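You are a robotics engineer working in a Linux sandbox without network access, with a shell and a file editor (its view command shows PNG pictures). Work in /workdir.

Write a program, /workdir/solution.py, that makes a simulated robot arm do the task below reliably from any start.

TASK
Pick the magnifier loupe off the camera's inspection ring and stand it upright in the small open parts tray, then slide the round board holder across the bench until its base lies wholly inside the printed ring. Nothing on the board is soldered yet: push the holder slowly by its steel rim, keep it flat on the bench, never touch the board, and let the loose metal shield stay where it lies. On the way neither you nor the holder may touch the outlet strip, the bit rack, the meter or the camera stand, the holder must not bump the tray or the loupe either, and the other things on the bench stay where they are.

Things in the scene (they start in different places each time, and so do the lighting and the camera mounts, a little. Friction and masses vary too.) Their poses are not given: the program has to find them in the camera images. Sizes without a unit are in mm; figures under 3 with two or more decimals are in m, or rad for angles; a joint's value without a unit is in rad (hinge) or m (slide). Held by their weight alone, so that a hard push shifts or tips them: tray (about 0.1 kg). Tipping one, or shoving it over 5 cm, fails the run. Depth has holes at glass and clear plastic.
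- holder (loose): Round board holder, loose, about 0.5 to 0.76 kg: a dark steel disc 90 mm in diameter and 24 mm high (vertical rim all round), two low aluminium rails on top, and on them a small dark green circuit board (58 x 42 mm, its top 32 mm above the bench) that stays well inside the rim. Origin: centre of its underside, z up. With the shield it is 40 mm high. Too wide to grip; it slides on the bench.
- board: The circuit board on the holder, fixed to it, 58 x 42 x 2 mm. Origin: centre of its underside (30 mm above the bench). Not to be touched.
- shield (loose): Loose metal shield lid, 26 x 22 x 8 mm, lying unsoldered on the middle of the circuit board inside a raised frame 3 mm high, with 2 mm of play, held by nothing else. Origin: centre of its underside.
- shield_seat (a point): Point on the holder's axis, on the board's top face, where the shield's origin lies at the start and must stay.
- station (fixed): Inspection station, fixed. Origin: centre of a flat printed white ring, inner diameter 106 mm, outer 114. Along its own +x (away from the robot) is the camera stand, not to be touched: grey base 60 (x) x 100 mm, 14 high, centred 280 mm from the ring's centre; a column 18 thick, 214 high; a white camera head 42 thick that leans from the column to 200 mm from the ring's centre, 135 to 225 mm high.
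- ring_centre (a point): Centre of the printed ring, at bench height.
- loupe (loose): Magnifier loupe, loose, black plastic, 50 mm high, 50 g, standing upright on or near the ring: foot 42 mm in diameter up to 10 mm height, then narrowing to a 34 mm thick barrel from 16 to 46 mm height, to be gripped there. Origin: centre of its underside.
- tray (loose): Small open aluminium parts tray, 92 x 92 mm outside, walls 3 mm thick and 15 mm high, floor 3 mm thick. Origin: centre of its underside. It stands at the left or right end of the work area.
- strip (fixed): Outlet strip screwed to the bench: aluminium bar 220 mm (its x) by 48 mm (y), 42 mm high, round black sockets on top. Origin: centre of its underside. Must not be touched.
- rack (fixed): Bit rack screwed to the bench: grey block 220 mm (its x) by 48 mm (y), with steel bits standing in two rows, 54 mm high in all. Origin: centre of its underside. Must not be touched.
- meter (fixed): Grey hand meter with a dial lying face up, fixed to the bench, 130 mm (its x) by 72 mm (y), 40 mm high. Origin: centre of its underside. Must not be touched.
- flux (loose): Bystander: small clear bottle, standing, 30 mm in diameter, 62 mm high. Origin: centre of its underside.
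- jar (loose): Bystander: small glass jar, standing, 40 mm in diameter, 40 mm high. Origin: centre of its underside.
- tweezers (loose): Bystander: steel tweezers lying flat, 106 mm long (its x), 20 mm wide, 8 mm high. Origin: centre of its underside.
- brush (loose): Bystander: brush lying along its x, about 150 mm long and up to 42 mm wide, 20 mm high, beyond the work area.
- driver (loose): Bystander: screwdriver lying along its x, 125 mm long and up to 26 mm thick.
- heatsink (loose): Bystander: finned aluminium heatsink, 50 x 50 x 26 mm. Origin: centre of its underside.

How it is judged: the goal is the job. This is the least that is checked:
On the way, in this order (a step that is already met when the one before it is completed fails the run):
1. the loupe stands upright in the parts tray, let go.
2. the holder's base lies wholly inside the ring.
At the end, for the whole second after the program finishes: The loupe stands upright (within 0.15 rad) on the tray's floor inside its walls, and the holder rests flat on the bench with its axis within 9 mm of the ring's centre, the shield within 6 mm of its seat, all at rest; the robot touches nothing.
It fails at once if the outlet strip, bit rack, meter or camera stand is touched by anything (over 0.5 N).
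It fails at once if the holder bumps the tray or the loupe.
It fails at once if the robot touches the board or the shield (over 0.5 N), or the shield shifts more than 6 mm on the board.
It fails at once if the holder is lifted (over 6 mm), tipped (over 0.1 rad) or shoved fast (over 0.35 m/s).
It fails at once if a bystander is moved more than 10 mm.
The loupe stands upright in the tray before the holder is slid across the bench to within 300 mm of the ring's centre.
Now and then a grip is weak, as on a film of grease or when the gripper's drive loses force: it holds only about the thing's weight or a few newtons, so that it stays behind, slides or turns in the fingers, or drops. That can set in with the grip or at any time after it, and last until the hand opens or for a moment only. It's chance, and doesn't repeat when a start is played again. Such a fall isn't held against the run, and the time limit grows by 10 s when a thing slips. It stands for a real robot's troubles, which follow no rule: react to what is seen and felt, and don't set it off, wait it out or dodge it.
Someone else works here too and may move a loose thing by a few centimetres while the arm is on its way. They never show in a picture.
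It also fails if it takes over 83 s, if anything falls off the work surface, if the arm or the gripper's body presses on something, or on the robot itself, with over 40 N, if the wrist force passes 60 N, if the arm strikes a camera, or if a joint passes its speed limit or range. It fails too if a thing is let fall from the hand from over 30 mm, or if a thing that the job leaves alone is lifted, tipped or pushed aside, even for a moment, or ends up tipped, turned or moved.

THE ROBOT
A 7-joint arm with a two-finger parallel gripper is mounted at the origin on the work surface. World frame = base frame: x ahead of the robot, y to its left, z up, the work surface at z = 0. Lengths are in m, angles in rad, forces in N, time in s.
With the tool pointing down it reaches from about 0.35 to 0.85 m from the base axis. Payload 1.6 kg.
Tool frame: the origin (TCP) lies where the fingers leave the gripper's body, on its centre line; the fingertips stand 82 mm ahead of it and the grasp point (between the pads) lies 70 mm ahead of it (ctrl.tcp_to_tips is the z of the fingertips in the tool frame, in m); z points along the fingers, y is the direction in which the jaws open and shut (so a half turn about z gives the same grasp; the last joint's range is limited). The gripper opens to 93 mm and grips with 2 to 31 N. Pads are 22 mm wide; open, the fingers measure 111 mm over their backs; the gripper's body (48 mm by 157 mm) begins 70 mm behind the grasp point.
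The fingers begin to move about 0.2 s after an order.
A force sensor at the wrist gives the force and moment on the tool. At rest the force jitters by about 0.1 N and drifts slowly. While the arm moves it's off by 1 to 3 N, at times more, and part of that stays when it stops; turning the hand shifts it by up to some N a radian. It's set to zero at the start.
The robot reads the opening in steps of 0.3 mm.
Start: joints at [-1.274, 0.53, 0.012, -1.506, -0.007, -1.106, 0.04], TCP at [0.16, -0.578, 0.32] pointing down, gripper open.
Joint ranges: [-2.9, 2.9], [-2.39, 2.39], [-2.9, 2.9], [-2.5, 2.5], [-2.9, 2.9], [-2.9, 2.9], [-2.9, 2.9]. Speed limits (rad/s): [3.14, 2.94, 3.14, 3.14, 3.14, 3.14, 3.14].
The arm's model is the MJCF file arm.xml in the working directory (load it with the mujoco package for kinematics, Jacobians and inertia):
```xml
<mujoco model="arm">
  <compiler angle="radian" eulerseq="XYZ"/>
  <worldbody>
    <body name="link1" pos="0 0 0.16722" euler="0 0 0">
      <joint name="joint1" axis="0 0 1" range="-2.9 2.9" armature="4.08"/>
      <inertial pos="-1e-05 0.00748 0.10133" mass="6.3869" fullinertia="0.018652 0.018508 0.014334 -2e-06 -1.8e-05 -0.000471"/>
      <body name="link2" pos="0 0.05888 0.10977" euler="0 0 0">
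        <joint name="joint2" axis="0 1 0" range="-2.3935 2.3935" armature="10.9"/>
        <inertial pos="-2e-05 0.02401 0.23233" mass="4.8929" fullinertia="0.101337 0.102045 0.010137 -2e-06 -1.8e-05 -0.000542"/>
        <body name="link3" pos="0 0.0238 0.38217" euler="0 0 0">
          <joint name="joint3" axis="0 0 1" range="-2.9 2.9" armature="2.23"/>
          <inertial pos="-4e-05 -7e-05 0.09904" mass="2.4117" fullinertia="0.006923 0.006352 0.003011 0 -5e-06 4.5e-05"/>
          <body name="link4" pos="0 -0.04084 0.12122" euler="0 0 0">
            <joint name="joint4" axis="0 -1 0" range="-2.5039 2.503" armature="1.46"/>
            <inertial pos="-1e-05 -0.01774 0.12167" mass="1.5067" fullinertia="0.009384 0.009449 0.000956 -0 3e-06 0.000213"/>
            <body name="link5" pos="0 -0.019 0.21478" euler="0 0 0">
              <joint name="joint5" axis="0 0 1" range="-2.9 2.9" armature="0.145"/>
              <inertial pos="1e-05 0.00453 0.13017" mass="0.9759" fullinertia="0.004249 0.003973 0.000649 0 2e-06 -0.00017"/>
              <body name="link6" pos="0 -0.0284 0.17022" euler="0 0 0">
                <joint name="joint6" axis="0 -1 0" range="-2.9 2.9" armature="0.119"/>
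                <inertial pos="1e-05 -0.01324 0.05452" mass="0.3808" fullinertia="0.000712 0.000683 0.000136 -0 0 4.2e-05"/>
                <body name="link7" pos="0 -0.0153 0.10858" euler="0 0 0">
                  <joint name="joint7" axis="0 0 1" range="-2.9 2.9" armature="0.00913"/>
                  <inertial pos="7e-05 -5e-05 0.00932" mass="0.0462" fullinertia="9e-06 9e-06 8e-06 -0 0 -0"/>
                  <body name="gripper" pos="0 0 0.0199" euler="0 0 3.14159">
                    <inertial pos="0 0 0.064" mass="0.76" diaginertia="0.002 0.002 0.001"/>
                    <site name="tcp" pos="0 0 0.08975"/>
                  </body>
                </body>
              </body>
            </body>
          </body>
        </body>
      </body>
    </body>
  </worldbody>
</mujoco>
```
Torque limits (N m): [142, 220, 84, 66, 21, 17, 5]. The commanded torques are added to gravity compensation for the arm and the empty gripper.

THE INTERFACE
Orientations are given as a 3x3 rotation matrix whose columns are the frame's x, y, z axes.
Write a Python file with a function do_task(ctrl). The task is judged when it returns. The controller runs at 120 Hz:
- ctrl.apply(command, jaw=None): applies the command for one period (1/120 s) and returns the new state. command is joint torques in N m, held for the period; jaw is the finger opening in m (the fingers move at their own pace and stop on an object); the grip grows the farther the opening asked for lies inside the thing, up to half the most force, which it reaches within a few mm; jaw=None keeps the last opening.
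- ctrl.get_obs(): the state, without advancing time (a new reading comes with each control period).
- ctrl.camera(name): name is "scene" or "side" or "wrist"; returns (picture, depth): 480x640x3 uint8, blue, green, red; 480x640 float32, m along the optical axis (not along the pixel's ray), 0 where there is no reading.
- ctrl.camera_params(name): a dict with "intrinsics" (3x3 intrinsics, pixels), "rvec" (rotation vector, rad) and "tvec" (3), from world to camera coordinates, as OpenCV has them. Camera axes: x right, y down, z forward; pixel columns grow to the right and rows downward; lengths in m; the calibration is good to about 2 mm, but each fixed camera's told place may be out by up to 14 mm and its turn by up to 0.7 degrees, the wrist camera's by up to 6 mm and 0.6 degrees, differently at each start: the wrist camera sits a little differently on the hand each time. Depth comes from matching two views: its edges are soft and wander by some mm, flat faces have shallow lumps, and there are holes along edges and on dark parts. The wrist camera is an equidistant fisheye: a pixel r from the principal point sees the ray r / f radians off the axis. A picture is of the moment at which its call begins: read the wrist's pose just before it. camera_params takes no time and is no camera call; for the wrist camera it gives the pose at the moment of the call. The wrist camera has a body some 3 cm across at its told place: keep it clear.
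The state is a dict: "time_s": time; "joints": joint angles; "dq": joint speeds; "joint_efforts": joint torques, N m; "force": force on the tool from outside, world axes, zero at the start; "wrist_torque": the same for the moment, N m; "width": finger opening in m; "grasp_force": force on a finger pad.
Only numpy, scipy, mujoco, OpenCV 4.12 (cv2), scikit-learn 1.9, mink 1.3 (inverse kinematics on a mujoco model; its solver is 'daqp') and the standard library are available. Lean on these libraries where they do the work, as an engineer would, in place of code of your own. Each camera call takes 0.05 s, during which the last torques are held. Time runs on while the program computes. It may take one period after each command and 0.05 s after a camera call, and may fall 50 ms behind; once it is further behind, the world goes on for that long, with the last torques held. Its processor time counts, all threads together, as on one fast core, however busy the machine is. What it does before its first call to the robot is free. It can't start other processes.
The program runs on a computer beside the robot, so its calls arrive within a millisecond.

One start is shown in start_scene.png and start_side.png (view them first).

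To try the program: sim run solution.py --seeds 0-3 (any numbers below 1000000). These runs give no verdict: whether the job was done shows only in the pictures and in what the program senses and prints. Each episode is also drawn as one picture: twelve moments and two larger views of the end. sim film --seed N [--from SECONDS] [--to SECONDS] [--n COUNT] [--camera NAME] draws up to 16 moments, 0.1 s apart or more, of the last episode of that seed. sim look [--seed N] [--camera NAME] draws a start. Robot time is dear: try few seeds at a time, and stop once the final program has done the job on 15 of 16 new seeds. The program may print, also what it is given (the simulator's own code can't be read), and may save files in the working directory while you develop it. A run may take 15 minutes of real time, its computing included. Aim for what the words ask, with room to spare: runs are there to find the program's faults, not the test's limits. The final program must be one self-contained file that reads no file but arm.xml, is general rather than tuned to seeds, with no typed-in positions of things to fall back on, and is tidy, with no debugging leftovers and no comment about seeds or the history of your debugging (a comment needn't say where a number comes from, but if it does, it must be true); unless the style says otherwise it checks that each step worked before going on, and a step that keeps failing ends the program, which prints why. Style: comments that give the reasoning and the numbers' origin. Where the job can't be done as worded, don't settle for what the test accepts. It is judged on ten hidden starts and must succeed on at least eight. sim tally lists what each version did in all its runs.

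View /workdir/start_scene.png

View /workdir/start_side.png

```bash
cd /workdir; ls -la; sim --help; sim run --help; sim look --help; sim film --help; nproc; python -V
```

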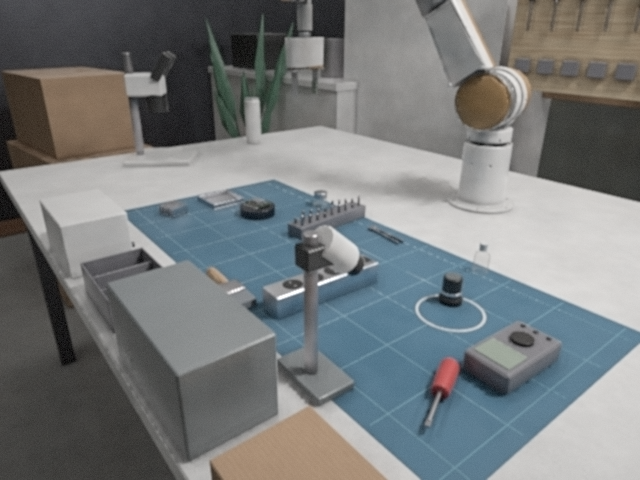

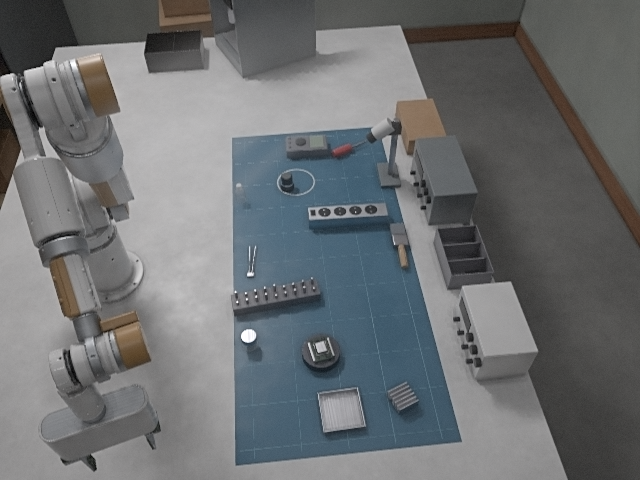

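```text
total 804
drwxr-xr-x  3 agent agent   4096 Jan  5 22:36 .
drwxr-xr-x 23 root  root    4096 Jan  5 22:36 ..
-rw-r--r--  1 agent agent   2404 Jan  1  1970 arm.xml
drwxr-xr-x  2 agent agent   4096 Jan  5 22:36 pics
-rw-r--r--  1 agent agent 407700 Jan  1  1970 start_scene.png
-rw-r--r--  1 agent agent 395412 Jan  1  1970 start_side.png
usage: sim [-h] {run,look,film,tally} ...

positional arguments:
  {run,look,film,tally}

options:
  -h, --help            show this help message and exit
usage: sim run [-h] [--seeds SEEDS] [--film] program

positional arguments:
  program

options:
  -h, --help     show this help message and exit
  --seeds SEEDS
  --film
usage: sim look [-h] [--seed SEED] [--camera CAMERA]

options:
  -h, --help       show this help message and exit
  --seed SEED
  --camera CAMERA
usage: sim film [-h] [--seed SEED] [--from START] [--to STOP] [--n N]
                [--camera CAMERA]

options:
  -h, --help       show this help message and exit
  --seed SEED
  --from START
  --to STOP
  --n N
  --camera CAMERA
4
Python 3.13.15
```

```bash
cd /workdir; for s in 1 2 3 4 5 6; do sim look --seed $s --camera side; done; sim look --seed 1; sim look --seed 1 --camera wrist; ls pics; sim tally
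```

```text
picture: /workdir/pics/look_1.png
picture: /workdir/pics/look_2.png
picture: /workdir/pics/look_3.png
picture: /workdir/pics/look_4.png
picture: /workdir/pics/look_5.png
picture: /workdir/pics/look_6.png
picture: /workdir/pics/look_7.png
picture: /workdir/pics/look_8.png
look_1.png
look_2.png
look_3.png
look_4.png
look_5.png
look_6.png
look_7.png
look_8.png
no runs yet
```

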